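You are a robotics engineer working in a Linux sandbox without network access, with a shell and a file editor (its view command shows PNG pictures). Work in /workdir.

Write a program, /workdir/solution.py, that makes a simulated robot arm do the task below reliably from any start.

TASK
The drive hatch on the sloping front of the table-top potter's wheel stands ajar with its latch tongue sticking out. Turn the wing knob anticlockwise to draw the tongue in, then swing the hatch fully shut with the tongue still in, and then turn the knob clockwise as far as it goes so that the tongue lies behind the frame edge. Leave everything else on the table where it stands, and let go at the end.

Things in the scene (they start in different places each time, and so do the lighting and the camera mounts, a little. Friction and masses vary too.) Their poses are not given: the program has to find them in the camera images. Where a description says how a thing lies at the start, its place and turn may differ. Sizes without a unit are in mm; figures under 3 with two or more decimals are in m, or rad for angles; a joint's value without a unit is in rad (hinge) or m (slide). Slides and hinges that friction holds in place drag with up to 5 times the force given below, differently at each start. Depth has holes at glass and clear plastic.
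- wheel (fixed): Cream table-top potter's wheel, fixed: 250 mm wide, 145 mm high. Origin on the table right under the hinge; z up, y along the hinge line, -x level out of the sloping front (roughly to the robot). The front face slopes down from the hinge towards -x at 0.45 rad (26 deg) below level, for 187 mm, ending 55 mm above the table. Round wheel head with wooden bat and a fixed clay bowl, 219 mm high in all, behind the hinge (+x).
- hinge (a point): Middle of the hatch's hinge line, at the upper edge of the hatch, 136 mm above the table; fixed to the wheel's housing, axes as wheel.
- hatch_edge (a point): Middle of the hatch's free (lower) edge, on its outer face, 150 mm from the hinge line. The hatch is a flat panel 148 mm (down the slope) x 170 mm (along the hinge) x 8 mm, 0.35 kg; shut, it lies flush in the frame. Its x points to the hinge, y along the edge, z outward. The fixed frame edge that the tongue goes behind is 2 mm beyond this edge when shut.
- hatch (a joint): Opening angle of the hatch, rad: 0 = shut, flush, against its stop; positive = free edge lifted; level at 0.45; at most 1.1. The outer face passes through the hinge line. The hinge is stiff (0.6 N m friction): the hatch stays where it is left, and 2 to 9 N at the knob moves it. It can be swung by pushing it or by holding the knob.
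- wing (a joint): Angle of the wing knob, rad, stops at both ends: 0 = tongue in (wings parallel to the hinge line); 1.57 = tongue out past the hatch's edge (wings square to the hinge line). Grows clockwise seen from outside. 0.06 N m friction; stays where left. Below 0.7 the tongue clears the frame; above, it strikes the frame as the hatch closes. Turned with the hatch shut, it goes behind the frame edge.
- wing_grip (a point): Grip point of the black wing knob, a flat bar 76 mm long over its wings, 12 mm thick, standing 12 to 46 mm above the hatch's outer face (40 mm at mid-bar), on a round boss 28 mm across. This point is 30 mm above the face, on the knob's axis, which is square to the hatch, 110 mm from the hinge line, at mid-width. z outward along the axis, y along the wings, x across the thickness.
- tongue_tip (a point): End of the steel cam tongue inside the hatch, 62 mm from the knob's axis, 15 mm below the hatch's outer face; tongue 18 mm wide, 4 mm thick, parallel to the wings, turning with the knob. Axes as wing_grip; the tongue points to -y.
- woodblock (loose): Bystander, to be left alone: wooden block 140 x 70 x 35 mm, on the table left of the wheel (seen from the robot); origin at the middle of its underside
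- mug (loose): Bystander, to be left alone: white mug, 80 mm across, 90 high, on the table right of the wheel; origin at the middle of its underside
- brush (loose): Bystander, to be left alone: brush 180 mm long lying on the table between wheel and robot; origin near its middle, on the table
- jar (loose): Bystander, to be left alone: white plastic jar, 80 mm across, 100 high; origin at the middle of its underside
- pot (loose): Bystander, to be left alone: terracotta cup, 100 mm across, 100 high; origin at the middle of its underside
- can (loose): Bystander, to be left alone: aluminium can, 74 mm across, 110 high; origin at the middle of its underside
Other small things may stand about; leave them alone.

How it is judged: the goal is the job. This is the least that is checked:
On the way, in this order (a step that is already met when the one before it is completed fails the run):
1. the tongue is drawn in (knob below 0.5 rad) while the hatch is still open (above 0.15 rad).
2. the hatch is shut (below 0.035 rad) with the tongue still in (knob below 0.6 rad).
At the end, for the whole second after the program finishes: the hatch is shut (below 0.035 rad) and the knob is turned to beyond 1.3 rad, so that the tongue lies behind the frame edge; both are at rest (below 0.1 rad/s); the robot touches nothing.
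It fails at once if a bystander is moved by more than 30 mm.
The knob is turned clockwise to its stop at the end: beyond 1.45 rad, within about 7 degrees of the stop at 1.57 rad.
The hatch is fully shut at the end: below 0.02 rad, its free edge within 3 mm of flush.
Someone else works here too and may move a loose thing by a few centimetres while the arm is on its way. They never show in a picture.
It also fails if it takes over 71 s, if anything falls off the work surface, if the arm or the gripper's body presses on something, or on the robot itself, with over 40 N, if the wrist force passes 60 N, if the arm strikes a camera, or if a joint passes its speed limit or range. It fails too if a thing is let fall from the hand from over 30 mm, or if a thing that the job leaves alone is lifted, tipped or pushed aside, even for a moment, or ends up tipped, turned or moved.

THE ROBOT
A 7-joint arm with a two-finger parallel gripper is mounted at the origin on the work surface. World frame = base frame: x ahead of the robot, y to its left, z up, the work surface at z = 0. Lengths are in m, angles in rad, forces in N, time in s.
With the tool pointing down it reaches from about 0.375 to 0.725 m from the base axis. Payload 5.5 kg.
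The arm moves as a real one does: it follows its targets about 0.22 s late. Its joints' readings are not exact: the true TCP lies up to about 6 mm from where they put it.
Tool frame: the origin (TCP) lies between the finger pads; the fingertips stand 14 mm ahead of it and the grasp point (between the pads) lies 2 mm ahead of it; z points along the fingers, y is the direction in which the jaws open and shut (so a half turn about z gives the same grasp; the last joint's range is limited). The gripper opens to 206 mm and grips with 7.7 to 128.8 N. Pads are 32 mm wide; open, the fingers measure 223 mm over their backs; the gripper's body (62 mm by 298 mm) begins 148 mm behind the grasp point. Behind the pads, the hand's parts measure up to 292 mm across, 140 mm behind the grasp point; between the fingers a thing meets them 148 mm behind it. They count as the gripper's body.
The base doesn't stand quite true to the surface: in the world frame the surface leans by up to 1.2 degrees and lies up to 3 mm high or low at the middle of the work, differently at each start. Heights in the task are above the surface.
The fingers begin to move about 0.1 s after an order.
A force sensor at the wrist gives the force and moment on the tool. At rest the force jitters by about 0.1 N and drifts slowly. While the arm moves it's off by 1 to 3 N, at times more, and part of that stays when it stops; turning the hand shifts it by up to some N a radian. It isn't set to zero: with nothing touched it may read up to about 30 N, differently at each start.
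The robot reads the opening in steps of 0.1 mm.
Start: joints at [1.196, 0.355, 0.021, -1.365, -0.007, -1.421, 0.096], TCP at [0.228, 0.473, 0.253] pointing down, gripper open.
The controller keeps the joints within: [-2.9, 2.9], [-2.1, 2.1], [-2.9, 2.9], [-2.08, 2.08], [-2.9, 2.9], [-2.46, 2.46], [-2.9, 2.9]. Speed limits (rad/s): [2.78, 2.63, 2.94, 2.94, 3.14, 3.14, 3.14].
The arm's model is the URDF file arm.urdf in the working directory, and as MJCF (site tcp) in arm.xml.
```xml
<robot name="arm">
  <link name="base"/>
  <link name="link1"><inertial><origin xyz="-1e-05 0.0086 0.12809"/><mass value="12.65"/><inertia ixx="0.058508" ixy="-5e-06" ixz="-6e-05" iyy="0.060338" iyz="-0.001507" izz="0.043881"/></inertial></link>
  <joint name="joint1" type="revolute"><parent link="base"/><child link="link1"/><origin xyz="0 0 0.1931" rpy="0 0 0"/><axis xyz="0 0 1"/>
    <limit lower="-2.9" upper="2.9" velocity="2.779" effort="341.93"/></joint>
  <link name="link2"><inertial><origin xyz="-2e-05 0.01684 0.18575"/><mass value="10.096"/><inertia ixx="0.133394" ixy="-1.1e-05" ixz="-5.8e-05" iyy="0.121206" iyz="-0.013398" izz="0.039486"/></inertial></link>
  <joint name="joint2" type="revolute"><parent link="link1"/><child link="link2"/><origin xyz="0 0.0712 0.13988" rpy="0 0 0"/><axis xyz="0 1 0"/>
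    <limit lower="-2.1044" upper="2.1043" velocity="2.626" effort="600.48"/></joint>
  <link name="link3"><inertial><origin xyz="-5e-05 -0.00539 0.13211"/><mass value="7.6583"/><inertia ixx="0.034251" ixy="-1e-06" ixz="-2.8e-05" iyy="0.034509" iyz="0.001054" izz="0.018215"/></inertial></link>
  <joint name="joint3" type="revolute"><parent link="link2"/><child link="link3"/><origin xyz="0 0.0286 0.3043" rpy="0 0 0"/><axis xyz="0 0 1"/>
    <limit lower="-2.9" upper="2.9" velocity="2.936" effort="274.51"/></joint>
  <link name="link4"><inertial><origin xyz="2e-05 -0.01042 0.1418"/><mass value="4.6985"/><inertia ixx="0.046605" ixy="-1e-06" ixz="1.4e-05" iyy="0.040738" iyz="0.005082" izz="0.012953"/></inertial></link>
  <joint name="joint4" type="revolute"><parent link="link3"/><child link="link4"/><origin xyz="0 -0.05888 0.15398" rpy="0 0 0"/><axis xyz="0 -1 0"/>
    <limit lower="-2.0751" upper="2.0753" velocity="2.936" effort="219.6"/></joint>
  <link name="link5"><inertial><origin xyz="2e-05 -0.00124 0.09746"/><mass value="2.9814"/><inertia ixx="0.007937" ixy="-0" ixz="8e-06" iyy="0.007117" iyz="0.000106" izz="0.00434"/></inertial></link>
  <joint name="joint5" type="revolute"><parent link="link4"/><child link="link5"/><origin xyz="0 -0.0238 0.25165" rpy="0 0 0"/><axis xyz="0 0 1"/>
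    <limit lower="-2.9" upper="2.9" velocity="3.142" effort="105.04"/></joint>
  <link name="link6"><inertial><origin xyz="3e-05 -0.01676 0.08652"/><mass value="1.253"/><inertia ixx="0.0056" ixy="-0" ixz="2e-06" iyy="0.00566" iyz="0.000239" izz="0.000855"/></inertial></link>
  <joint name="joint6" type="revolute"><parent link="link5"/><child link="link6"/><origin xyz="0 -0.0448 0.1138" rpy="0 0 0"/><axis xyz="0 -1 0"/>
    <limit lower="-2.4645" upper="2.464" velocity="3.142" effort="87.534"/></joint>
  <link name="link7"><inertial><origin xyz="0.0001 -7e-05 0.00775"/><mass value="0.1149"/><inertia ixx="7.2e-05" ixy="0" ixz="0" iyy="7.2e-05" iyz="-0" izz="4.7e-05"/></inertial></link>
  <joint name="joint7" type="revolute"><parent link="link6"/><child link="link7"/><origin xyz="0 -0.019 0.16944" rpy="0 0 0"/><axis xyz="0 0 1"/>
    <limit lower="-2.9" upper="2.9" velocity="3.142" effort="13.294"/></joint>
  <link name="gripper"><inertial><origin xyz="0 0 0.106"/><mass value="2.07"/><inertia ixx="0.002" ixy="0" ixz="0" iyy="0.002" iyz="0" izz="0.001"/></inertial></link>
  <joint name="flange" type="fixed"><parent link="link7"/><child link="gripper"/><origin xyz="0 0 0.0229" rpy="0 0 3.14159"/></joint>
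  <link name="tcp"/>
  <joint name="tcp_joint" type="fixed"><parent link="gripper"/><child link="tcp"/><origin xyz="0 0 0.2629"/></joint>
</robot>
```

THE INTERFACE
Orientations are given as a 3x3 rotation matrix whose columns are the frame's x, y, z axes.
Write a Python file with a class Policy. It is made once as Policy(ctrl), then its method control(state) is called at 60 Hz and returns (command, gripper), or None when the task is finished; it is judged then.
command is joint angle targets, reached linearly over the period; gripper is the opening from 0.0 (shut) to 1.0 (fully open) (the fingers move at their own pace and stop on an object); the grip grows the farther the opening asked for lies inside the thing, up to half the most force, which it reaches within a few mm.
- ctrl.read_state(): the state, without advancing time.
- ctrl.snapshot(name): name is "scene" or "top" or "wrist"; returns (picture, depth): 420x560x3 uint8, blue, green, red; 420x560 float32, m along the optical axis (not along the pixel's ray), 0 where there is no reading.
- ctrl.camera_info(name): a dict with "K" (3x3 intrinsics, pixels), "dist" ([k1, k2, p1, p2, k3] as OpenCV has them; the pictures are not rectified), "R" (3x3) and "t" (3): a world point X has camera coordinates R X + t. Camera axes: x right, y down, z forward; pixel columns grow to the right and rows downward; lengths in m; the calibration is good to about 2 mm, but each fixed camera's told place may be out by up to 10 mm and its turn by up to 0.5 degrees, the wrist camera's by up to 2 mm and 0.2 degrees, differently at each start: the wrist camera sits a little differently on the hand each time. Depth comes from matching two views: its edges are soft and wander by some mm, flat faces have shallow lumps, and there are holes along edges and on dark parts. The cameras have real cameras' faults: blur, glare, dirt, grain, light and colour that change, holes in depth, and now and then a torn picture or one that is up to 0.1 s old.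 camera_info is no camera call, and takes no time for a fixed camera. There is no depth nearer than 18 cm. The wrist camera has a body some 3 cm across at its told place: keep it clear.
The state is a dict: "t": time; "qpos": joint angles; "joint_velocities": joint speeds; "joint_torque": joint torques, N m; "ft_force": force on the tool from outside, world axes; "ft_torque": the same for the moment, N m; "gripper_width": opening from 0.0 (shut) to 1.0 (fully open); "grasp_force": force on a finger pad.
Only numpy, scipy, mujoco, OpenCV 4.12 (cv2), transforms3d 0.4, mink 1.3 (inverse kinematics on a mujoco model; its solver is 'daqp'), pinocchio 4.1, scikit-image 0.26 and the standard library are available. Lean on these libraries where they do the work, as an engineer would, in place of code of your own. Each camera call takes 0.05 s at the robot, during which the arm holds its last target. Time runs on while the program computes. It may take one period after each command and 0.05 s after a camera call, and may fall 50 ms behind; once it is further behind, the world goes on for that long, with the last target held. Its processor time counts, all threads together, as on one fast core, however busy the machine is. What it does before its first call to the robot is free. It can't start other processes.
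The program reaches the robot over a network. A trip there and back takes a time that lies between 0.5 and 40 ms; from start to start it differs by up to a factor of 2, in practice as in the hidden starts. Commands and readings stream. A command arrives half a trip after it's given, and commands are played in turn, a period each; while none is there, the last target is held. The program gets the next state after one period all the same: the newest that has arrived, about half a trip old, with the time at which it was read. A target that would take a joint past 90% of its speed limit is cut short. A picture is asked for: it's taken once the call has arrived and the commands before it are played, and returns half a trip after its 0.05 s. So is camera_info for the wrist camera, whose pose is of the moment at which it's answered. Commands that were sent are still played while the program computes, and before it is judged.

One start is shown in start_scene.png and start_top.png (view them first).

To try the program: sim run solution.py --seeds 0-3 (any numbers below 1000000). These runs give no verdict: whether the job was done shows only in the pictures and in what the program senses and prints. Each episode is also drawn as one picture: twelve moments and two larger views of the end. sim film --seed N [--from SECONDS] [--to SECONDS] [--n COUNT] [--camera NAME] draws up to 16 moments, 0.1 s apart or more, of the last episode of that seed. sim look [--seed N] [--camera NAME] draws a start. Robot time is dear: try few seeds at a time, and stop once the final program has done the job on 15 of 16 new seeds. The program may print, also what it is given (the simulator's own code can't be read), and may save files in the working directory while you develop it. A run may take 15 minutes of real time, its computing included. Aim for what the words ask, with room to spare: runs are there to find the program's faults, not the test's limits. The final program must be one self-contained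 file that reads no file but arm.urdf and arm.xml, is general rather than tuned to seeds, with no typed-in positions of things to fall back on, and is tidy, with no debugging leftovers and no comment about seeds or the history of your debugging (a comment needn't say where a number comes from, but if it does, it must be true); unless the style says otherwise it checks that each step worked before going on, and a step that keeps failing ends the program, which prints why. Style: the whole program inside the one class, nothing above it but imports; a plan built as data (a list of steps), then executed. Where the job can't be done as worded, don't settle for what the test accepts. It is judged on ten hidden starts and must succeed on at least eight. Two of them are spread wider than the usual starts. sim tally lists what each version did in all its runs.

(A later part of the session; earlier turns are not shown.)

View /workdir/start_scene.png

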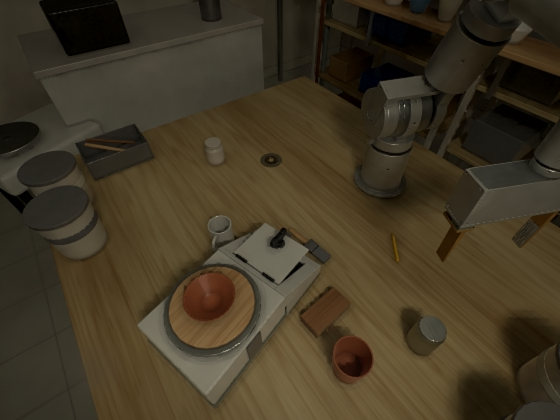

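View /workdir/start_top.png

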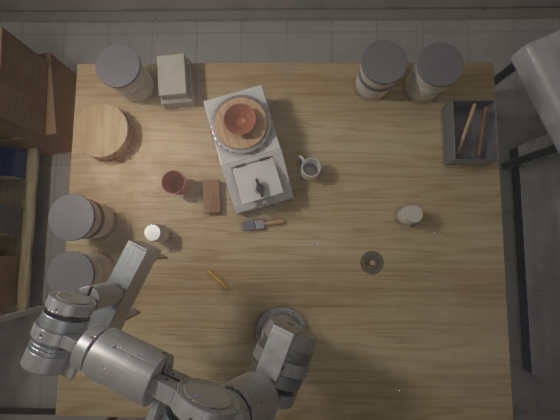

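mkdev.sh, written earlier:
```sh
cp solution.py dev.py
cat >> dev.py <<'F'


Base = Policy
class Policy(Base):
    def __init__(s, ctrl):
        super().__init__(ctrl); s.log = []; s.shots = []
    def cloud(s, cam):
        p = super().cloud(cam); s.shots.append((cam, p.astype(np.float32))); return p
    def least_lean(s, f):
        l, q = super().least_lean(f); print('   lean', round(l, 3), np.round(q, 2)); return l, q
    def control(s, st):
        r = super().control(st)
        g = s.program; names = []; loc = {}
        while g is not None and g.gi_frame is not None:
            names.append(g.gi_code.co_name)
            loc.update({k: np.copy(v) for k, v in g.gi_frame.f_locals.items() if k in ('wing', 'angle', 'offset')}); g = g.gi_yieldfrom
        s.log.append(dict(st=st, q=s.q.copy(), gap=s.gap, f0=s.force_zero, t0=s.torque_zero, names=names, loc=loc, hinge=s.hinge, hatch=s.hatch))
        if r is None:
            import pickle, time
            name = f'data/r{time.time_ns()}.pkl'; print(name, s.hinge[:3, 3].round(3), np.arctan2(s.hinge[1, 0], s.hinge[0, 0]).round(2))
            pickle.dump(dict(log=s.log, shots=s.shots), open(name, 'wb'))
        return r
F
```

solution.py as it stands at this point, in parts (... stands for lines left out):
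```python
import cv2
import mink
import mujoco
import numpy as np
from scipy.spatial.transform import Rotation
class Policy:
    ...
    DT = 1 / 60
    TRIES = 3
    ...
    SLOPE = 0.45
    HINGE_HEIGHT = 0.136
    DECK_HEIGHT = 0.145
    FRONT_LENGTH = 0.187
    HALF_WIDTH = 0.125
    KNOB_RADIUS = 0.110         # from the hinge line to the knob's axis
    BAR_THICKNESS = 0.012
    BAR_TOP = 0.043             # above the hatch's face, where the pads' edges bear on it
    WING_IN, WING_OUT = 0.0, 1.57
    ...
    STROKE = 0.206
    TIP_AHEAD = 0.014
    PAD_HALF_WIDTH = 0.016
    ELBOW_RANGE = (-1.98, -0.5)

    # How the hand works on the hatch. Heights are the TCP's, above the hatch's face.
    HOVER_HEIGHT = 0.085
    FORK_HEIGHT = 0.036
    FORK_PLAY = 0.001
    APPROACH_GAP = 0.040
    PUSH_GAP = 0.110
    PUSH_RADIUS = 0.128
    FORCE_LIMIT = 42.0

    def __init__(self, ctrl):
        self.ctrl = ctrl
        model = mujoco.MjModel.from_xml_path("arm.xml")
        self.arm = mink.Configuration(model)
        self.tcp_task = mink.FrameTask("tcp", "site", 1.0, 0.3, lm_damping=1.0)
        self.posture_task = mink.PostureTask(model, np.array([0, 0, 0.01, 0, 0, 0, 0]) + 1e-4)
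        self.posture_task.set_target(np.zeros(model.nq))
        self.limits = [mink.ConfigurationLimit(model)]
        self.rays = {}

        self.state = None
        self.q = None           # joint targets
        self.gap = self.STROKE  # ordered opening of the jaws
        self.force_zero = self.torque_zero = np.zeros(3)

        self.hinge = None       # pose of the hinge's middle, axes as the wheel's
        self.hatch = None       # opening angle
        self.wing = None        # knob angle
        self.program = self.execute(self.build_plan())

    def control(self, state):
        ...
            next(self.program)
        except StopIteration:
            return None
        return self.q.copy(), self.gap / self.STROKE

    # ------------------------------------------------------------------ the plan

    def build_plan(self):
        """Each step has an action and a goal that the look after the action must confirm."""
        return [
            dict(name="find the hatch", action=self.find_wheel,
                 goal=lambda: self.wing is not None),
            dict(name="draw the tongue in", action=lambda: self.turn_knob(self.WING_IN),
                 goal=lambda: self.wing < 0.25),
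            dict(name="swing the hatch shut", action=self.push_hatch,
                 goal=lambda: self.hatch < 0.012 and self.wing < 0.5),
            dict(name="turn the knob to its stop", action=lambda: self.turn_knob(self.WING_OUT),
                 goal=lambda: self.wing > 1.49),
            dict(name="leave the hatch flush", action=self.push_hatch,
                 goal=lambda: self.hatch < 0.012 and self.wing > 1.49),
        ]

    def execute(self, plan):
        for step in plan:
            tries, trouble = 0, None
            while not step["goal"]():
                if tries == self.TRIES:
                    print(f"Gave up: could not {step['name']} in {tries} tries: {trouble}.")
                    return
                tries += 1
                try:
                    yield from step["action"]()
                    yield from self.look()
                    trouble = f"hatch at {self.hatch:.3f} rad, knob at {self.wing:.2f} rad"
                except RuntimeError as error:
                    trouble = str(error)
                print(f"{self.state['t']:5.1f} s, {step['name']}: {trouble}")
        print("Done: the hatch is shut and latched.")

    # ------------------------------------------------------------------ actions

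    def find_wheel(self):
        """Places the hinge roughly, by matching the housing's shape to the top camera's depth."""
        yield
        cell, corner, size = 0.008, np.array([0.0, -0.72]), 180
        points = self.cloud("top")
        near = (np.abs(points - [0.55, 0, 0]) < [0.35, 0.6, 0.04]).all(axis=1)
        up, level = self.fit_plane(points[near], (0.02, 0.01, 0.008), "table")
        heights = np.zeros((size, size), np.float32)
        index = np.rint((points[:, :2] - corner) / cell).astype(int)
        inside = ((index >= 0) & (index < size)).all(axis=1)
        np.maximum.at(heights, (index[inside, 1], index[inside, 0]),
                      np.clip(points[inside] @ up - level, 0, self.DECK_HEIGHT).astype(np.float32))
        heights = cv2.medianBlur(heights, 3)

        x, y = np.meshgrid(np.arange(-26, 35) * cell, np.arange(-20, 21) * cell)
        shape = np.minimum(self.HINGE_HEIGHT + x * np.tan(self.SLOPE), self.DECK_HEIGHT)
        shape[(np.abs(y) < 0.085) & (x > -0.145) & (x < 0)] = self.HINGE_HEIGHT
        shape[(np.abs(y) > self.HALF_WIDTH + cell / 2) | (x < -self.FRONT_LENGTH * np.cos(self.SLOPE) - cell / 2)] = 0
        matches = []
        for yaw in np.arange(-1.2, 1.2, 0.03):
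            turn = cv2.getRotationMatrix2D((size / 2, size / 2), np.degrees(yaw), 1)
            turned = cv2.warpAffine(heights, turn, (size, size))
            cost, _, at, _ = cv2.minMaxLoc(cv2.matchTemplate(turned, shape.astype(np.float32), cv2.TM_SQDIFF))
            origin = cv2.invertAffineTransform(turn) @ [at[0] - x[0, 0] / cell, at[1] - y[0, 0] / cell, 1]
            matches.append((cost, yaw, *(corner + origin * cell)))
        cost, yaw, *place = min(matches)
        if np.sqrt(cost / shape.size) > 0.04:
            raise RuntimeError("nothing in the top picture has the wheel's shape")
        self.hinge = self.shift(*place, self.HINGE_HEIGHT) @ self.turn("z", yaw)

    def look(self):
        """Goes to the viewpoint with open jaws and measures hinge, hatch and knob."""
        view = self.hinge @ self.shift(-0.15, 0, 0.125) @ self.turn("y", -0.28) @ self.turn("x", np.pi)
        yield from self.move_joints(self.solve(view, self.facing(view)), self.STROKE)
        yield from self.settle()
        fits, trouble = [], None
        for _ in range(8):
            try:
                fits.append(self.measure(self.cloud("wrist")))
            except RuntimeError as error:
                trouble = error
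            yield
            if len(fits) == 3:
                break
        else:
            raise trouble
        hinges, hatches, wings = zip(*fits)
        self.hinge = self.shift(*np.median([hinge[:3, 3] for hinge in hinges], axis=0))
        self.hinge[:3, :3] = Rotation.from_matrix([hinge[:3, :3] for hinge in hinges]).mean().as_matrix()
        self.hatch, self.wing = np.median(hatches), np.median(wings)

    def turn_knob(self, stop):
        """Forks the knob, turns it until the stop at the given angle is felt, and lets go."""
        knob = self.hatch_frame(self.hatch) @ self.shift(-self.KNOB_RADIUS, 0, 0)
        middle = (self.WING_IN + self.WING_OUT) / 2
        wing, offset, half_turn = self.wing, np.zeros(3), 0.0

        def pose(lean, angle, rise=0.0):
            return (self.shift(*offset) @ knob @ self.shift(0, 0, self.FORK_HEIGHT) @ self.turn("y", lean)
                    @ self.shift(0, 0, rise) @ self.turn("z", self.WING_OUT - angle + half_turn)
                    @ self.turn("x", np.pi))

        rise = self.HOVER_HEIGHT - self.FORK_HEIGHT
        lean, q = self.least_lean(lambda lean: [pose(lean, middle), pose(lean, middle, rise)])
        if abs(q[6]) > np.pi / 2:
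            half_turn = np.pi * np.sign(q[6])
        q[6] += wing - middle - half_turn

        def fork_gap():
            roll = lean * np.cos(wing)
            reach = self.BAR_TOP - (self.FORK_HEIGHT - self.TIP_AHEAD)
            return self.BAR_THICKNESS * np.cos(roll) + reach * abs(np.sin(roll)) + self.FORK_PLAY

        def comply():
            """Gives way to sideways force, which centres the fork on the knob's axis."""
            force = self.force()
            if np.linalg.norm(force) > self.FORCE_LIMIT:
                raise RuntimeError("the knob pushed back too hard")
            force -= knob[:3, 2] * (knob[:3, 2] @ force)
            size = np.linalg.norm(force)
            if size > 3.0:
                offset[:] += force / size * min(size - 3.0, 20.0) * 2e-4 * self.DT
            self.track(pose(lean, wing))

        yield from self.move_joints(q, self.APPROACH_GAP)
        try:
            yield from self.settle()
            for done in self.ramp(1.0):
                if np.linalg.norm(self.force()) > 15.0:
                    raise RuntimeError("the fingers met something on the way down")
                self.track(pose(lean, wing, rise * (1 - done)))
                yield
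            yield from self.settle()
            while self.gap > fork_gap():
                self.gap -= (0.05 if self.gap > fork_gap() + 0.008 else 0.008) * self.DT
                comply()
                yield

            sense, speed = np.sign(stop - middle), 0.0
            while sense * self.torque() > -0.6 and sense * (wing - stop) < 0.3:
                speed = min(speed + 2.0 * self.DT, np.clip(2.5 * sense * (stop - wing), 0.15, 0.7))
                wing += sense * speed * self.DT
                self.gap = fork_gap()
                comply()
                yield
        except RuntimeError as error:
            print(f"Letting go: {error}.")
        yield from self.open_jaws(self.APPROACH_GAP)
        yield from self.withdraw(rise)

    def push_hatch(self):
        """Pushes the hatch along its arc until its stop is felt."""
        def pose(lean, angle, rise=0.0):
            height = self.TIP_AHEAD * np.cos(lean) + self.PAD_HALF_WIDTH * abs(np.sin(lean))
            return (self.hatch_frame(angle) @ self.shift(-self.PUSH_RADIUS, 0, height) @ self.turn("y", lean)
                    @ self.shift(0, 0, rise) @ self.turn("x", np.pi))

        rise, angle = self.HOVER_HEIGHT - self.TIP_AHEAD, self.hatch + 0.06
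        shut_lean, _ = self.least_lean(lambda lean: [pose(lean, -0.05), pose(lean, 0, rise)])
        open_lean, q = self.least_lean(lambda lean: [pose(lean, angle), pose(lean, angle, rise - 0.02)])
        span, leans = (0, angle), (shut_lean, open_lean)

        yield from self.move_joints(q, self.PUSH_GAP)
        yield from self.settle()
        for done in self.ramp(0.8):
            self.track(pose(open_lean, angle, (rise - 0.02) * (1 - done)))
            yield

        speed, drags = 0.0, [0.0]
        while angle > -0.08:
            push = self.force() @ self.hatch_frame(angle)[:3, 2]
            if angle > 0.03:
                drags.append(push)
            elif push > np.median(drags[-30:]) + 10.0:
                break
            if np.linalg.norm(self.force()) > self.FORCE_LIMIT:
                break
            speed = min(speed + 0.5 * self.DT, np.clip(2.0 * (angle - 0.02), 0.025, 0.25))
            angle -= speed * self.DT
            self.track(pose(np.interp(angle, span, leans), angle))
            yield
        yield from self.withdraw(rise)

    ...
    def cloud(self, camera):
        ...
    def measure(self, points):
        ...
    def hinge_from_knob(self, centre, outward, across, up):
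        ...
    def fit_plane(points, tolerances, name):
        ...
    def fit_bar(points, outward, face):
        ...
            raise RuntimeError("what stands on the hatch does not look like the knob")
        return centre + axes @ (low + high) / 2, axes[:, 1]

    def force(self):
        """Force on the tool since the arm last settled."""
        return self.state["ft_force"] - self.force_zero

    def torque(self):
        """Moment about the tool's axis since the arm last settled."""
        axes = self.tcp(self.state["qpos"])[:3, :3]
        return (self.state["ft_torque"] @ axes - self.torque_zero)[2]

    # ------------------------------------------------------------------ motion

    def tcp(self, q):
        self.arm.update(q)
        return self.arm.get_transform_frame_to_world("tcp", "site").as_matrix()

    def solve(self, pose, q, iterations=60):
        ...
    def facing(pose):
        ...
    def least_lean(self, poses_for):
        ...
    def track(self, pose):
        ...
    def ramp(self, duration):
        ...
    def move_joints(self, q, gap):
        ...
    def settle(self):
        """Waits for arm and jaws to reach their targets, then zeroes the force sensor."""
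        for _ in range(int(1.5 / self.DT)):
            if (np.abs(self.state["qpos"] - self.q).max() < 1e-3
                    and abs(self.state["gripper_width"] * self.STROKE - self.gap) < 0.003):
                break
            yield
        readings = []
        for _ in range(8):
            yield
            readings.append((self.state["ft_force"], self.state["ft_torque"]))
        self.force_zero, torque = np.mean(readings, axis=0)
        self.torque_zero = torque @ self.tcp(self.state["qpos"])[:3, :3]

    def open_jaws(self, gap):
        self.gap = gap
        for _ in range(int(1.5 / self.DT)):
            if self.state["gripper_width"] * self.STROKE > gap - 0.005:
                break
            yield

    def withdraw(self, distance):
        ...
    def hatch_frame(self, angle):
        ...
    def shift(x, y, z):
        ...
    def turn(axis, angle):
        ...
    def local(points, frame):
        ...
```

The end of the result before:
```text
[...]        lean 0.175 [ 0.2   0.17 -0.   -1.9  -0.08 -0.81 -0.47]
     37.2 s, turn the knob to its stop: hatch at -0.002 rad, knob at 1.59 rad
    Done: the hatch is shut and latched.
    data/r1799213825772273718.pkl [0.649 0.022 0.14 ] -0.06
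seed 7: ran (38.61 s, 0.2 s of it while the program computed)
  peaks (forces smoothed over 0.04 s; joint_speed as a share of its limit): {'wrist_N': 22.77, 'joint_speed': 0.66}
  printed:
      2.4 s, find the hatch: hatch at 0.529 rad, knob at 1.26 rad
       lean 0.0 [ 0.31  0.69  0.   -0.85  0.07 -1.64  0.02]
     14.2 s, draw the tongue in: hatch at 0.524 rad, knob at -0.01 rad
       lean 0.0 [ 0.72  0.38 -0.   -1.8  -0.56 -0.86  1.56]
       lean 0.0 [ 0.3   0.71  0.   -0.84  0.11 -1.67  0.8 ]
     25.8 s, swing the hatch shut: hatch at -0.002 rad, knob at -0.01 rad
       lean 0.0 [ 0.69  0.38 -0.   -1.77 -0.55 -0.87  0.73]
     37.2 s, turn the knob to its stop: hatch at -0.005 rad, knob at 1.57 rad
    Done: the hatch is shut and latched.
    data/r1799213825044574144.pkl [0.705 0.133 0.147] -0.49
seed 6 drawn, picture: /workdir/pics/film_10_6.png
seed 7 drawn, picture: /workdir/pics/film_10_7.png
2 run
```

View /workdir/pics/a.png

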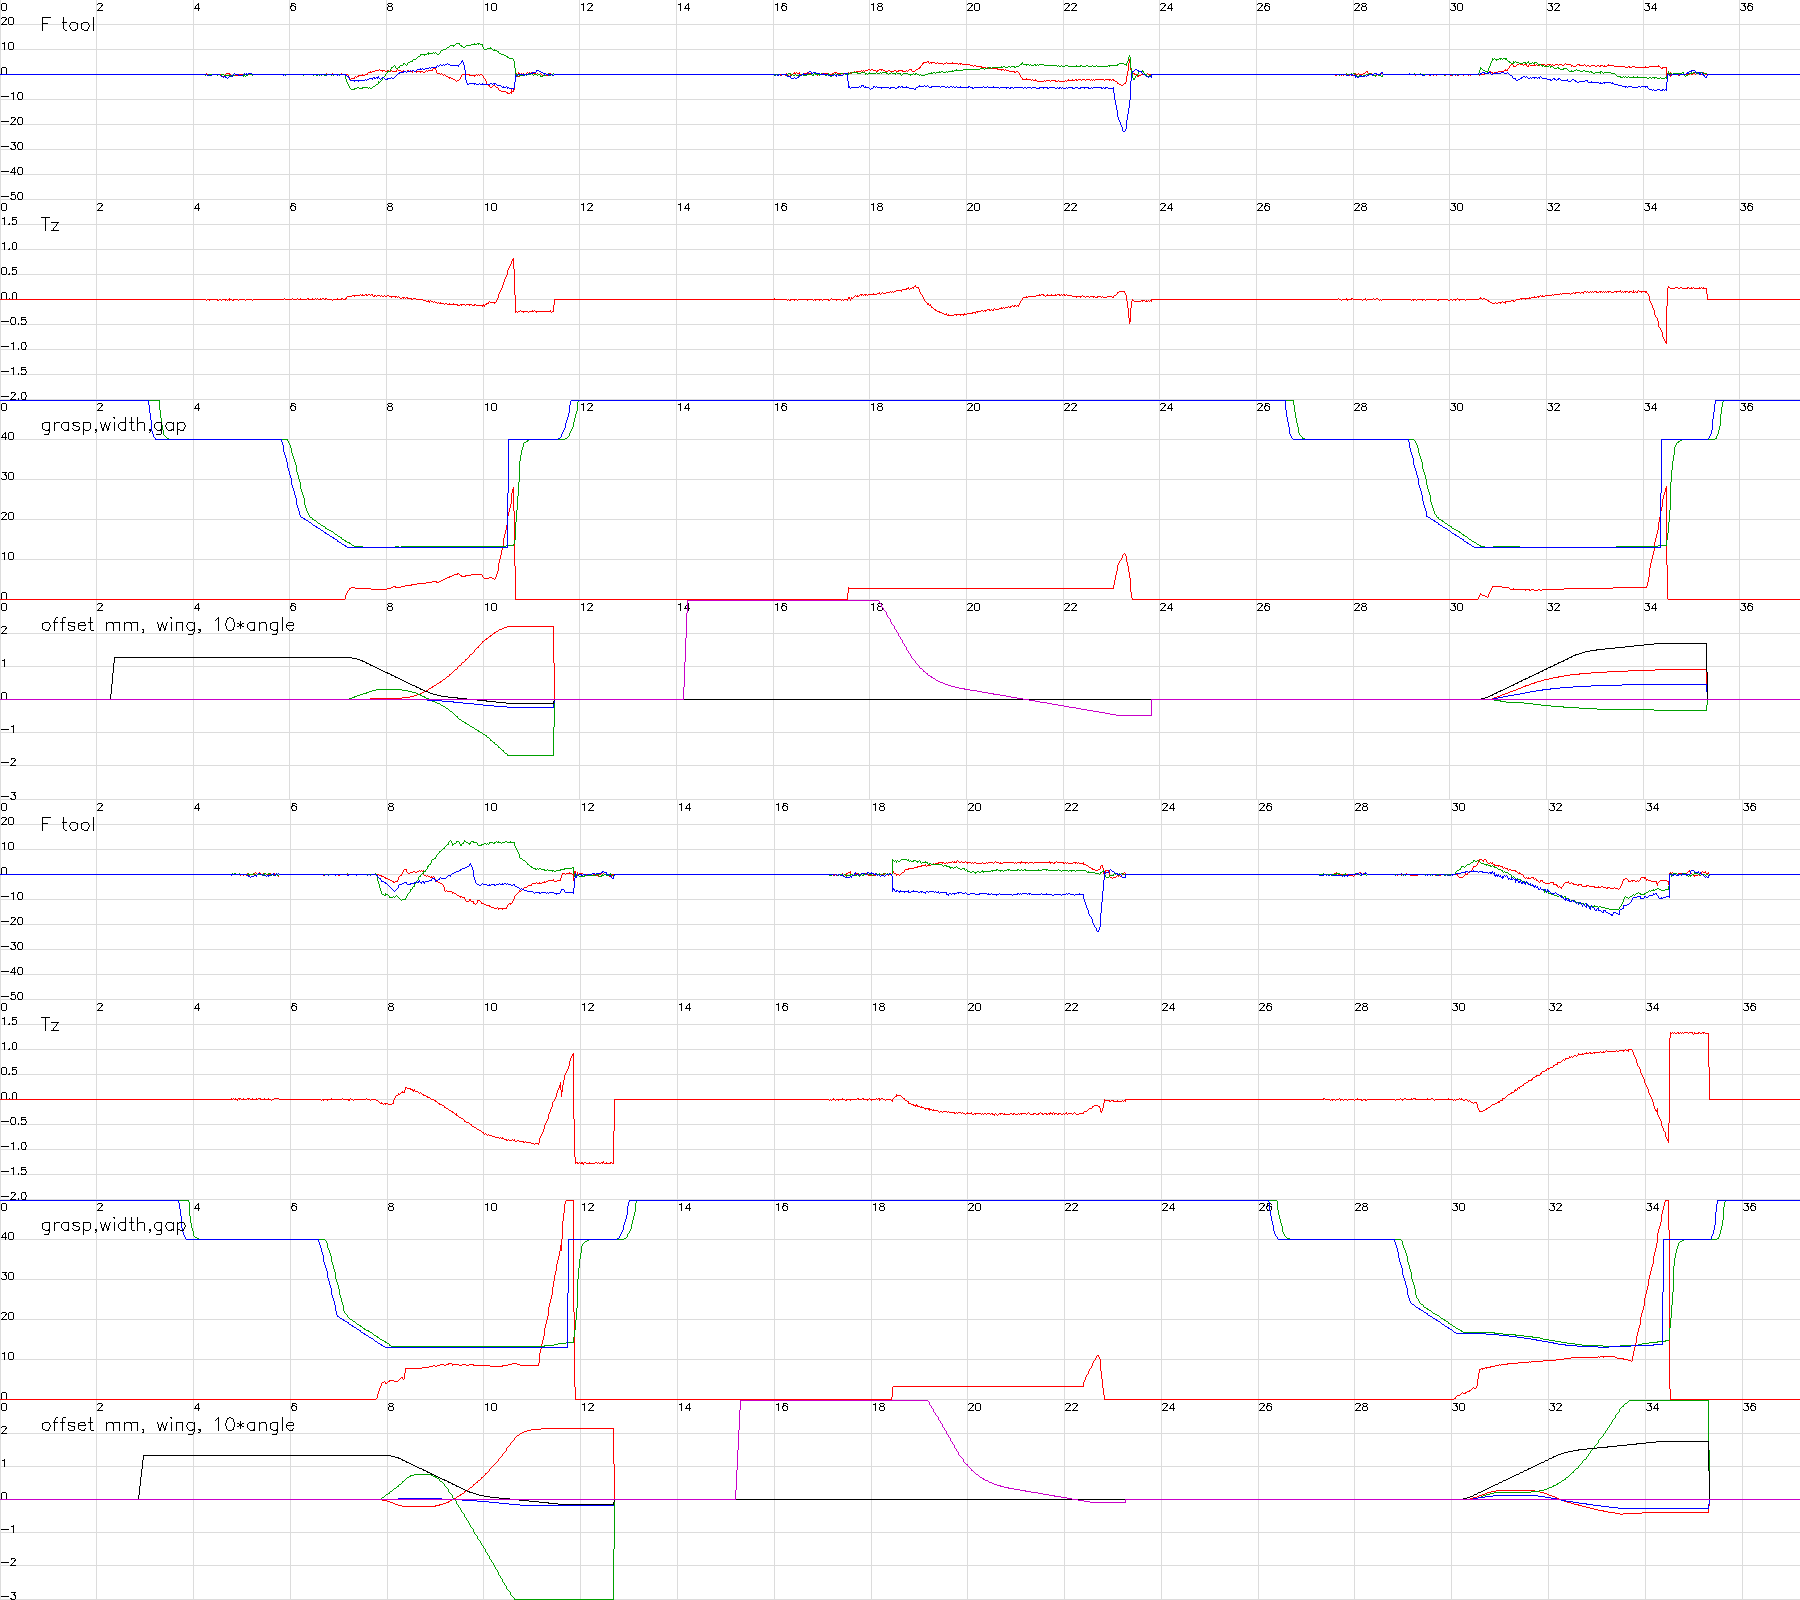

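```bash
cd /workdir; cat > t5.py <<'E'
import pickle,sys,numpy as np
from solution import Policy
np.set_printoptions(precision=4,suppress=True,linewidth=170)
p=Policy(None)
for f in sys.argv[1:]:
    L=[l for l in pickle.load(open(f,'rb'))['log'] if l['names'][-1:]==['push_hatch']]
    g=np.array([l['st']['grasp_force'] for l in L]); i=np.argmax(g>.5); l=L[i]; p.hinge=l['hinge']
    print('first',p.local(p.tcp(l['st']['qpos'])[:3,3],p.hatch_frame(l['hatch'])), 'drag',np.median(g[i:]),end=' ')
    j=np.where(g<np.median(g[i:])+1)[0][-1]; l=L[j]
    print('stop',p.local(p.tcp(l['st']['qpos'])[:3,3],p.hatch_frame(0)),l['loc']['angle'].round(3),'lean',np.arccos(-p.tcp(l['st']['qpos'])[:3,2]@p.hatch_frame(0)[:3,2]).round(2))
E
python t5.py data/r*.pkl
```

View /workdir/pics/film_10_6.png

```text
first [-0.1287  0.0006  0.0126] drag 2.5640014740224615 stop [-0.1276  0.0005  0.0122] -0.046 lean 0.04
first [-0.1277  0.0001  0.0159] drag 3.131333694964269 stop [-0.1274  0.0013  0.0174] -0.004 lean 0.25
```

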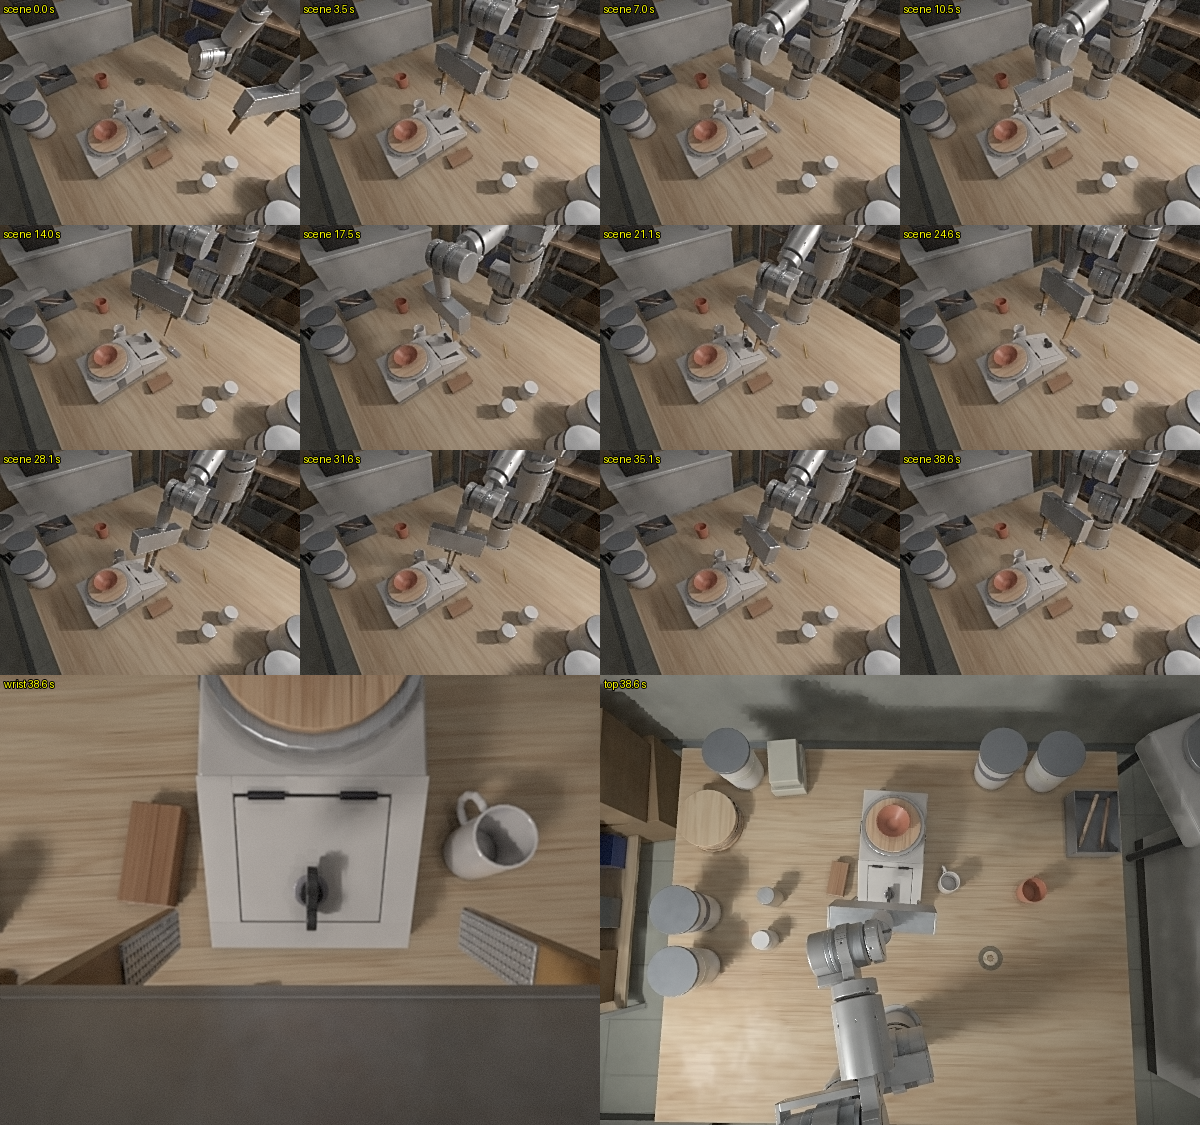

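```bash
cd /workdir; cat > t6.py <<'E'
import pickle,sys,numpy as np
from solution import Policy
np.set_printoptions(precision=2,suppress=True,linewidth=190)
p=Policy(None)
for f in sys.argv[1:]:
    L=[l for l in pickle.load(open(f,'rb'))['log'] if l['names'][-1:]==['push_hatch']]
    for l in L[60::15]:
        p.hinge=l['hinge']; H=p.hatch_frame(0)
        print(round(l['st']['t'],2),l['loc']['angle'].round(3),1e3*p.local(p.tcp(l['q'])[:3,3],H),1e3*p.local(p.tcp(l['st']['qpos'])[:3,3],H),1e3*(l['q']-l['st']['qpos']),(l['st']['ft_force']-l['f0'])@H[:3,:3])
E
python t6.py data/r*.pkl
```

```text
17.02 0.571 [-100.12   -0.     80.97] [-98.6   -0.34  82.54] [  7.27 -12.59   0.02 -27.88  -8.11  26.24   5.24] [ 0.31 -0.19 -0.19]
17.27 0.527 [-103.56   -0.     76.52] [-100.83    1.76   80.74] [ 21.79 -32.92   0.03 -73.37 -30.68  67.59  21.43] [ 0.61 -0.03 -0.27]
17.52 0.465 [-108.13   -0.     69.91] [-104.48    0.61   76.04] [ 32.45 -41.6    0.01 -97.67 -43.77  95.22  37.77] [-0.17 -0.11 -0.52]
17.77 0.403 [-112.29   -0.     63.02] [-108.6     0.52   70.25] [ 35.13 -36.57   0.02 -96.39 -50.38  96.88  49.2 ] [ 3.47 -0.54  4.09]
18.02 0.34 [-116.      0.     55.89] [-112.68    0.41   63.37] [ 36.51 -30.53   0.01 -91.8  -57.46  93.76  60.76] [ 3.97 -0.62  4.64]
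18.27 0.278 [-119.27    0.     48.53] [-116.35    0.28   56.22] [ 37.35 -24.27  -0.01 -87.71 -66.47  89.92  73.76] [ 3.66 -0.75  4.35]
18.52 0.215 [-122.07    0.     40.99] [-119.57    0.11   48.86] [ 37.6  -17.89  -0.02 -84.28 -77.99  85.35  88.8 ] [ 3.17 -0.37  4.63]
18.77 0.153 [-124.39    0.     33.28] [-122.3    -0.06   41.3 ] [ 37.05 -11.36  -0.04 -81.35 -92.4   79.56 106.24] [ 2.64 -0.44  4.45]
19.02 0.1 [-125.96    0.     26.7 ] [-124.58   -0.24   33.66] [ 30.    -4.15  -0.05 -66.37 -91.53  61.46 105.34] [3.14 0.49 4.13]
19.27 0.068 [-126.75    0.     22.67] [-126.31   -0.32   27.56] [ 17.99   0.63  -0.06 -41.04 -66.35  36.43  77.73] [ 5.27 -0.58  4.81]
19.52 0.049 [-127.16    0.     20.24] [-127.32   -0.33   23.53] [ 10.17   2.16  -0.05 -23.82 -43.93  20.71  51.84] [ 4.52 -0.95  4.5 ]
19.77 0.037 [-127.39    0.     18.77] [-127.72   -0.37   21.12] [  5.69   2.67  -0.05 -13.41 -28.03  11.95  33.3 ] [ 4.69 -1.63  4.76]
20.02 0.03 [-127.52    0.     17.87] [-127.88   -0.38   19.81] [  3.16   3.07  -0.05  -7.35 -18.1    7.22  21.48] [ 4.16 -2.14  5.01]
20.27 0.024 [-127.63    0.     17.07] [-127.95   -0.39   19.04] [  2.48   3.51  -0.07  -5.67 -15.64   6.    18.11] [ 3.36 -2.23  5.14]
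20.52 0.018 [-127.73    0.     16.28] [-127.99   -0.42   18.4 ] [  2.36   4.03  -0.06  -5.31 -15.66   5.8   17.71] [ 2.66 -2.61  5.25]
20.77 0.012 [-127.83    0.     15.48] [-128.03   -0.43   17.82] [  2.28   4.62  -0.07  -5.11 -16.     5.74  17.75] [ 2.1  -3.1   5.23]
21.02 0.005 [-127.92    0.     14.68] [-128.07   -0.44   17.27] [  2.18   5.26  -0.08  -4.9  -16.42   5.67  17.83] [ 1.   -3.04  5.17]
21.27 -0.001 [-128.01    0.     13.88] [-127.81   -0.12   16.83] [  2.21   5.98  -0.08  -5.17 -16.72   5.44  17.21] [-1.91 -3.99  5.26]
21.52 -0.007 [-128.1     0.     13.08] [-127.73    0.03   16.38] [  2.14   6.78  -0.1   -5.08 -17.1    5.26  17.29] [-2.84 -3.98  5.3 ]
21.77 -0.013 [-128.18    0.     12.28] [-127.53    0.32   15.98] [  2.04   7.65  -0.1   -5.08 -17.28   4.93  17.5 ] [-2.43 -3.54  5.18]
22.02 -0.02 [-128.25    0.     11.48] [-127.35    0.55   15.6 ] [  1.95   8.6   -0.11  -5.01 -17.53   4.68  17.65] [-2.96 -3.35  5.36]
22.27 -0.026 [-128.32    0.     10.67] [-127.43    0.57   14.68] [  1.92   8.38  -0.11  -5.05 -17.57   4.46  17.92] [-2.45 -3.39  5.07]
22.52 -0.032 [-128.38    0.      9.87] [-127.49    0.57   13.89] [  1.88   8.48  -0.11  -4.98 -17.76   4.26  18.1 ] [-2.28 -3.25  5.35]
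22.77 -0.038 [-128.44    0.      9.07] [-127.54    0.55   13.08] [  1.83   8.55  -0.1   -4.92 -17.93   4.09  18.27] [-2.19 -3.21  5.17]
23.02 -0.045 [-128.5     0.      8.27] [-127.58    0.54   12.26] [  1.79   8.61  -0.11  -4.85 -18.09   3.9   18.45] [-2.15 -3.49  5.31]
18.13 0.54 [-102.56   -0.     77.87] [-100.64   -1.03   80.38] [  3.55  -5.92  -0.3  -17.79  -1.1   18.78   1.03] [0.17 0.03 0.09]
18.38 0.496 [-105.72   -0.     73.59] [-104.2   -0.4   75. ] [  5.86 -25.32  -0.3  -44.51  -5.    44.71   5.31] [-0.24 -0.22 -0.34]
18.63 0.434 [-109.91   -0.     67.25] [-106.52    0.72   72.5 ] [  6.31 -27.6   -0.22 -61.05  -7.97  64.96   7.17] [ 3.58 -6.11  5.71]
18.88 0.371 [-113.75   -0.     60.65] [-110.15    0.77   66.39] [  6.71 -26.27  -0.25 -61.65  -8.74  67.33   8.99] [ 5.41 -5.42  4.64]
19.13 0.309 [-117.19   -0.     53.82] [-113.63    0.91   59.82] [  6.84 -23.91  -0.25 -60.09  -9.72  67.51  10.43] [ 6.21 -4.74  4.78]
19.38 0.246 [-120.22   -0.     46.79] [-116.83    1.03   53.  ] [  6.95 -21.45  -0.25 -58.33 -10.93  67.61  11.96] [ 7.15 -4.01  4.43]
19.63 0.184 [-122.84   -0.     39.57] [-119.69    1.14   45.98] [  7.04 -18.93  -0.25 -56.67 -12.41  67.96  13.72] [ 7.2  -2.65  5.34]
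19.88 0.123 [-124.97   -0.     32.4 ] [-122.19    1.22   38.8 ] [  6.92 -15.91  -0.27 -53.49 -13.89  66.43  15.32] [ 7.19 -2.42  5.36]
20.13 0.082 [-126.17   -0.     27.48] [-124.71    1.34   32.08] [  4.92  -9.8   -0.28 -36.85 -12.35  47.41  12.87] [ 6.97 -0.92  5.8 ]
20.38 0.057 [-126.81   -0.     24.5 ] [-125.91    1.33   27.3 ] [  3.1   -5.45  -0.28 -22.51  -9.57  28.99   9.44] [ 6.77 -1.33  5.76]
20.63 0.042 [-127.15   -0.     22.7 ] [-126.35    1.29   24.29] [  2.03  -3.08  -0.27 -13.64  -7.31  16.75   6.81] [ 6.95 -1.88  6.33]
20.88 0.033 [-127.35   -0.     21.61] [-126.66    1.3    22.46] [ 1.33 -1.78 -0.28 -8.23 -5.87  9.28  4.97] [ 6.88 -1.87  6.32]
21.13 0.027 [-127.48   -0.     20.84] [-126.84    1.29   21.34] [ 1.04 -1.22 -0.27 -5.77 -5.21  5.82  4.08] [ 6.63 -1.8   6.24]
21.38 0.021 [-127.61   -0.     20.08] [-126.92    1.27   20.52] [ 1.02 -1.14 -0.27 -5.43 -5.09  5.25  3.94] [ 6.91 -1.83  6.3 ]
21.63 0.015 [-127.73   -0.     19.32] [-127.      1.27   19.76] [ 1.   -1.08 -0.27 -5.41 -5.09  5.15  3.97] [ 6.76 -1.97  6.19]
21.88 0.008 [-127.85   -0.     18.55] [-127.17    1.27   18.99] [ 1.   -1.08 -0.28 -5.36 -5.16  5.18  4.  ] [ 6.79 -1.92  6.53]
22.13 0.002 [-127.96   -0.     17.79] [-127.31    1.28   18.23] [ 0.99 -1.03 -0.28 -5.33 -5.24  5.22  4.01] [ 6.21 -1.4   6.73]
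22.38 -0.004 [-128.07   -0.     17.  ] [-127.38    1.26   17.46] [ 1.43 -2.19 -0.27 -7.85 -6.18  8.16  5.18] [ 6.56 -1.76  6.62]
```

```bash
cd /workdir; cat > edit.py <<'E'
s=open('solution.py').read()
def between(a,b,new):
    global s
    i=s.index(a); j=s.index(b,i); s=s[:i]+new+s[j:]
def rep(a,b):
    global s
    assert s.count(a)==1,a
    s=s.replace(a,b)
between('    def build_plan','    # ------------------------------------------------------------------ actions','''    def build_plan(self):
        """Each step has an action, and a goal that the wrist camera must confirm."""
        def shut():
            return self.hatch < 0.012

        def tongue_behind_frame():
            return self.hatch < 0.05 and self.wing > 1.3

        return [
            dict(name="find the hatch", action=self.find_wheel,
                 goal=lambda: self.hatch is not None),
            dict(name="draw the tongue in", action=lambda: self.turn_knob(self.WING_IN),
                 goal=lambda: self.wing < 0.25 or shut() or tongue_behind_frame()),
            dict(name="swing the hatch shut", action=self.push_hatch,
                 goal=shut),
            dict(name="turn the knob to its stop", action=lambda: self.turn_knob(self.WING_OUT),
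                 goal=lambda: self.wing > 1.49),
        ]

    def execute(self, plan):
        """Always works on the first step whose goal is unmet, so one that comes undone is redone."""
        tries = {step["name"]: 0 for step in plan}
        while step := next((step for step in plan if not step["goal"]()), None):
            name = step["name"]
            if tries[name] == self.TRIES:
                print(f"Gave up: {self.TRIES} tries to {name} did not bring it about.")
                return
            tries[name] += 1
            try:
                yield from step["action"]()
            except RuntimeError as error:
                print(f"Could not {name}: {error}.")
            if self.hinge is None:
                continue
            try:
                yield from self.look()
            except RuntimeError as error:
                print(f"Gave up: cannot check the step '{name}': {error}.")
                return
            print(f"{self.state['t']:.1f} s, {name}: hatch at {self.hatch:.3f} rad, knob at {self.wing:.2f} rad.")
        print("Done: the hatch is shut and latched.")

''')
between('    def look(self)','        hinges, hatches','''    def look(self):
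        """Measures hinge, hatch and knob with open jaws, from the first viewpoint that gives good fits."""
        fits, trouble = [], None
        for x, y, tilt in self.VIEWPOINTS:
            view = self.hinge @ self.shift(x, y, self.VIEW_HEIGHT) @ self.turn("y", tilt) @ self.turn("x", np.pi)
            yield from self.move_joints(self.solve(view, self.facing(view)), self.STROKE)
            yield from self.settle()
            for _ in range(6):
                try:
                    fits.append(self.measure(self.cloud("wrist")))
                except RuntimeError as error:
                    trouble = error
                if len(fits) == 3:
                    return self.adopt(fits)
                yield
        raise trouble

    def adopt(self, fits):
        """Takes the middle of several measurements as the state of the wheel."""
''')
rep('''    FORK_PLAY = 0.001
''','''    FORK_PLAY = 0.0015
''')
rep('''    FORCE_LIMIT = 42.0
''','''    FORCE_LIMIT = 42.0
    STOP_PAD_FORCE = 25.0       # well above what the knob's friction puts on a pad
    STOP_PUSH_RISE = 10.0       # above the hinge's drag

    # Where the TCP stands for a look, in the hinge's frame: x, y and tilt from upright.
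    VIEWPOINTS = ((-0.15, 0.0, -0.28), (-0.18, 0.035, -0.15), (-0.13, -0.02, -0.33))
    VIEW_HEIGHT = 0.125
''')
rep("        self.force_zero = self.torque_zero = np.zeros(3)\n","        self.force_zero = np.zeros(3)\n        self.drag = 22.0        # push that moves the hatch; the most it can be, until measured\n")
rep("while sense * self.torque() > -0.6 and sense * (wing - stop) < 0.3:",'while self.state["grasp_force"] < self.STOP_PAD_FORCE and sense * (wing - stop) < 0.35:')
between("        speed, drags = 0.0","        yield from self.withdraw(rise)\n\n    # ---","""        # Joint friction can hold the fingers back by some mm, so the arc runs on past shut.
        speed, drags = 0.0, []
        while angle > -0.15 and np.linalg.norm(self.force()) < self.FORCE_LIMIT:
            push = self.force() @ self.hatch_frame(angle)[:3, 2]
            if 0.07 < angle < self.hatch - 0.1:
                drags.append(push)
                self.drag = max(np.median(drags[-30:]), 2.0)
            elif angle <= 0.07 and push > self.drag + self.STOP_PUSH_RISE:
                break
            speed = min(speed + 0.5 * self.DT, np.clip(2.0 * (angle - 0.03), 0.03, 0.25))
            angle -= speed * self.DT
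            self.track(pose(np.interp(angle, span, leans), angle))
            yield
""")
between("    def torque(self)","    # ------------------------------------------------------------------ motion","")
between('            readings.append((','    def open_jaws','''            readings.append(self.state["ft_force"])
        self.force_zero = np.mean(readings, axis=0)

''')
rep('''        shape[(np.abs(y) > self.HALF_WIDTH + cell / 2) | (x < -self.FRONT_LENGTH * np.cos(self.SLOPE) - cell / 2)] = 0
''','''        shape[np.abs(y) > self.HALF_WIDTH + cell / 2] = 0
        shape[x < -self.FRONT_LENGTH * np.cos(self.SLOPE) - cell / 2] = 0
''')
open('solution.py','w').write(s)
E
python edit.py; sed -i 's/t0=s.torque_zero/t0=np.zeros(3)/' mkdev.sh
cat > dry.py <<'E'
import numpy as np, io, contextlib
from solution import Policy
np.set_printoptions(precision=2,suppress=True,linewidth=190)
rng=np.random.default_rng(0)
class D(Policy):
    def find_wheel(s):
        yield; s.hinge=s.H
    def cloud(s,c): return None
    def measure(s,p): return s.H,s.a,s.w
    def turn_knob(s,stop):
        yield from super().turn_knob(stop); s.w=stop
    def push_hatch(s):
        yield from super().push_hatch(); s.a=0
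    def least_lean(s,f):
        r=super().least_lean(f); s.leans.append(r[0]); return r
    def track(s,pose):
        super().track(pose); s.err=max(s.err,abs(s.tcp(s.q)-pose)[:3,3].max())
for k in range(40):
    p=D(None); x,y,yaw=rng.uniform([.58,-.25,-.7],[.80,.25,.7]); a=p.a=rng.uniform(.25,.8); p.w=rng.uniform(1.1,1.57)
    p.H=p.shift(x,y,.136)@p.turn('z',yaw); p.leans=[]; p.err=0
    q=np.array([1.196,0.355,0.021,-1.365,-0.007,-1.421,0.096]); g=1; Q=[]; clear=1; bowl=1; out=io.StringIO()
    with contextlib.redirect_stdout(out):
        while (r:=p.control(dict(t=len(Q)/60,qpos=q,gripper_width=g,ft_force=np.zeros(3),grasp_force=0))):
            q,g=r; Q.append(q); n=p.program
            while n.gi_yieldfrom is not None: n=n.gi_yieldfrom
            X=p.tcp(q)
            if p.hinge is None: continue
            B=p.local(np.array([(X@[u,v,-.138,1])[:3] for u in(-.031,.031) for v in(-.149,0,.149)]),p.H); bowl=min(bowl,B[:,2].min()+.136)
            if n.gi_code.co_name=='move_joints':
                tips=np.array([(X@[u,v*(g*.103+.004),.014,1])[:3] for u in(-.016,.016) for v in(-1,1)])
                L=p.local(tips,p.hatch_frame(p.a)); over=np.hypot(L[:,0]+.11,L[:,1])<.05; hat=(abs(L[:,1])<.13)&(L[:,0]>-.2)&(L[:,0]<0)
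                clear=min([clear,*(L[over,2]-.046),*L[hat,2]])
    Q=np.array(Q); mar=(np.array([2.9,2.1,2.9,2.08,2.9,2.46,2.9])-abs(Q).max(0)).min()
    print(np.array([x,y,yaw,a]),'leans',np.array(p.leans),f'T {len(Q)/60:.0f} v {abs(np.diff(Q,axis=0)).max()*60:.2f} margin {mar:.2f} err {p.err*1e3:.1f} clear {clear*1e3:.0f} body {bowl:.3f}',out.getvalue().splitlines()[-1][:30])
E
OMP_NUM_THREADS=1 python dry.py
```

```text
[ 0.72 -0.12 -0.64  0.26] leans [0.   0.05 0.   0.  ] T 36 v 2.18 margin 0.00 err 0.2 clear 25 body 0.177 Done: the hatch is shut and la
[0.78 0.05 0.32 0.55] leans [-0.02  0.   -0.05  0.  ] T 39 v 2.17 margin 0.13 err 0.0 clear 11 body 0.172 Done: the hatch is shut and la
[ 0.76 -0.25  0.5   0.27] leans [0. 0. 0. 0.] T 40 v 2.17 margin 0.72 err 0.0 clear 25 body 0.172 Done: the hatch is shut and la
[0.62 0.18 0.06 0.41] leans [0.   0.28 0.   0.18] T 36 v 2.17 margin 0.00 err 0.1 clear 20 body 0.199 Done: the hatch is shut and la
[ 0.59 -0.19  0.24  0.61] leans [0.   0.13 0.   0.  ] T 40 v 2.19 margin 0.06 err 0.0 clear 24 body 0.179 Done: the hatch is shut and la
[0.66 0.25 0.67 0.63] leans [0. 0. 0. 0.] T 39 v 2.18 margin 0.01 err 0.0 clear 13 body 0.172 Done: the hatch is shut and la
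[ 0.73 -0.06 -0.51  0.65] leans [-0.05  0.08 -0.05  0.  ] T 39 v 2.19 margin 0.00 err 0.1 clear 24 body 0.179 Done: the hatch is shut and la
[ 0.65 -0.01  0.55  0.76] leans [0. 0. 0. 0.] T 41 v 2.19 margin 0.07 err 0.0 clear 19 body 0.172 Done: the hatch is shut and la
[ 0.71 -0.09  0.13  0.44] leans [0.   0.05 0.   0.  ] T 37 v 2.18 margin 0.01 err 0.0 clear 25 body 0.177 Done: the hatch is shut and la
[ 0.78 -0.14  0.17  0.3 ] leans [0. 0. 0. 0.] T 37 v 2.17 margin 0.21 err 0.0 clear 20 body 0.172 Done: the hatch is shut and la
[ 0.75 -0.13  0.53  0.28] leans [0. 0. 0. 0.] T 40 v 2.18 margin 0.49 err 0.0 clear 25 body 0.172 Done: the hatch is shut and la
[ 0.61 -0.02  0.41  0.38] leans [0.   0.23 0.   0.1 ] T 39 v 2.17 margin 0.05 err 0.0 clear 22 body 0.195 Done: the hatch is shut and la
[ 0.67 -0.15 -0.57  0.57] leans [0.   0.18 0.   0.1 ] T 38 v 2.18 margin 0.00 err 0.2 clear 22 body 0.190 Done: the hatch is shut and la
[ 0.73 -0.15  0.62  0.45] leans [0. 0. 0. 0.] T 41 v 2.18 margin 0.57 err 0.0 clear 25 body 0.172 Done: the hatch is shut and la
[ 0.72  0.21 -0.08  0.78] leans [-0.25  0.08 -0.27  0.  ] T 39 v 2.19 margin 0.00 err 0.1 clear 16 body 0.179 Done: the hatch is shut and la
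[0.67 0.06 0.69 0.77] leans [-0.05  0.   -0.05  0.  ] T 41 v 2.19 margin 0.18 err 0.0 clear 17 body 0.172 Done: the hatch is shut and la
[ 0.75 -0.    0.04  0.68] leans [-0.12  0.08 -0.12  0.  ] T 39 v 2.18 margin 0.00 err 0.1 clear 21 body 0.179 Done: the hatch is shut and la
[0.74 0.11 0.6  0.31] leans [0. 0. 0. 0.] T 38 v 2.18 margin 0.22 err 0.0 clear 25 body 0.172 Done: the hatch is shut and la
[ 0.78  0.23 -0.68  0.73] leans [] T 5 v 1.95 margin 0.72 err 0.0 clear 55 body 0.382 Gave up: 3 tries to draw the t
[ 0.79 -0.18  0.66  0.74] leans [] T 6 v 1.13 margin 0.72 err 0.0 clear 28 body 0.379 Gave up: 3 tries to draw the t
[ 0.69 -0.13  0.42  0.76] leans [-0.1  0.  -0.1  0. ] T 41 v 2.18 margin 0.24 err 0.0 clear 18 body 0.172 Done: the hatch is shut and la
[ 0.7  -0.03  0.6   0.27] leans [0. 0. 0. 0.] T 40 v 2.18 margin 0.27 err 0.0 clear 25 body 0.172 Done: the hatch is shut and la
[ 0.72 -0.24  0.31  0.26] leans [0. 0. 0. 0.] T 40 v 2.16 margin 0.38 err 0.0 clear 25 body 0.172 Done: the hatch is shut and la
[ 0.69  0.21 -0.61  0.71] leans [-0.12  0.   -0.15  0.  ] T 37 v 2.19 margin 0.38 err 0.0 clear 16 body 0.172 Done: the hatch is shut and la
[ 0.66 -0.03  0.65  0.56] leans [0. 0. 0. 0.] T 39 v 2.19 margin 0.23 err 0.0 clear 24 body 0.172 Done: the hatch is shut and la
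[ 0.63  0.19 -0.38  0.32] leans [0.  0.1 0.  0. ] T 35 v 2.18 margin 0.02 err 0.0 clear 25 body 0.179 Done: the hatch is shut and la
[0.71 0.03 0.43 0.56] leans [0. 0. 0. 0.] T 39 v 2.18 margin 0.07 err 0.0 clear 25 body 0.172 Done: the hatch is shut and la
[0.67 0.16 0.18 0.78] leans [-0.1   0.2  -0.12  0.1 ] T 40 v 2.18 margin 0.00 err 0.1 clear 19 body 0.193 Done: the hatch is shut and la
[0.7  0.05 0.49 0.33] leans [0. 0. 0. 0.] T 38 v 2.17 margin 0.07 err 0.0 clear 25 body 0.172 Done: the hatch is shut and la
[ 0.78 -0.23  0.45  0.48] leans [-0.07  0.   -0.1   0.  ] T 41 v 2.17 margin 0.63 err 0.0 clear 23 body 0.172 Done: the hatch is shut and la
[ 0.58 -0.07 -0.59  0.61] leans [0.   0.35 0.   0.25] T 38 v 2.18 margin 0.00 err 0.1 clear 18 body 0.205 Done: the hatch is shut and la
[ 0.73  0.22 -0.52  0.73] leans [-0.27  0.   -0.3   0.  ] T 37 v 2.19 margin 0.39 err 0.0 clear 13 body 0.172 Done: the hatch is shut and la
[ 0.66 -0.04 -0.02  0.79] leans [-0.05  0.23 -0.07  0.15] T 41 v 2.17 margin 0.00 err 0.1 clear 21 body 0.195 Done: the hatch is shut and la
[ 0.65 -0.12  0.51  0.73] leans [0. 0. 0. 0.] T 41 v 2.18 margin 0.21 err 0.0 clear 19 body 0.172 Done: the hatch is shut and la
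[ 0.66  0.25 -0.26  0.35] leans [0.   0.05 0.   0.  ] T 36 v 2.19 margin 0.01 err 0.0 clear 25 body 0.177 Done: the hatch is shut and la
[0.76 0.08 0.64 0.76] leans [-0.27  0.   -0.27  0.  ] T 41 v 2.17 margin 0.31 err 0.0 clear 14 body 0.172 Done: the hatch is shut and la
[ 0.77 -0.13 -0.5   0.62] leans [-0.12  0.03 -0.12  0.  ] T 39 v 2.18 margin 0.00 err 0.2 clear 13 body 0.175 Done: the hatch is shut and la
[ 0.62 -0.05  0.57  0.56] leans [0. 0. 0. 0.] T 39 v 2.17 margin 0.10 err 0.0 clear 24 body 0.172 Done: the hatch is shut and la
[0.62 0.01 0.03 0.3 ] leans [0.   0.33 0.   0.23] T 37 v 2.17 margin 0.00 err 0.1 clear 19 body 0.203 Done: the hatch is shut and la
[ 0.71 -0.25  0.38  0.79] leans [-0.27  0.   -0.3   0.  ] T 41 v 2.17 margin 0.26 err 0.0 clear 12 body 0.172 Done: the hatch is shut and la
```

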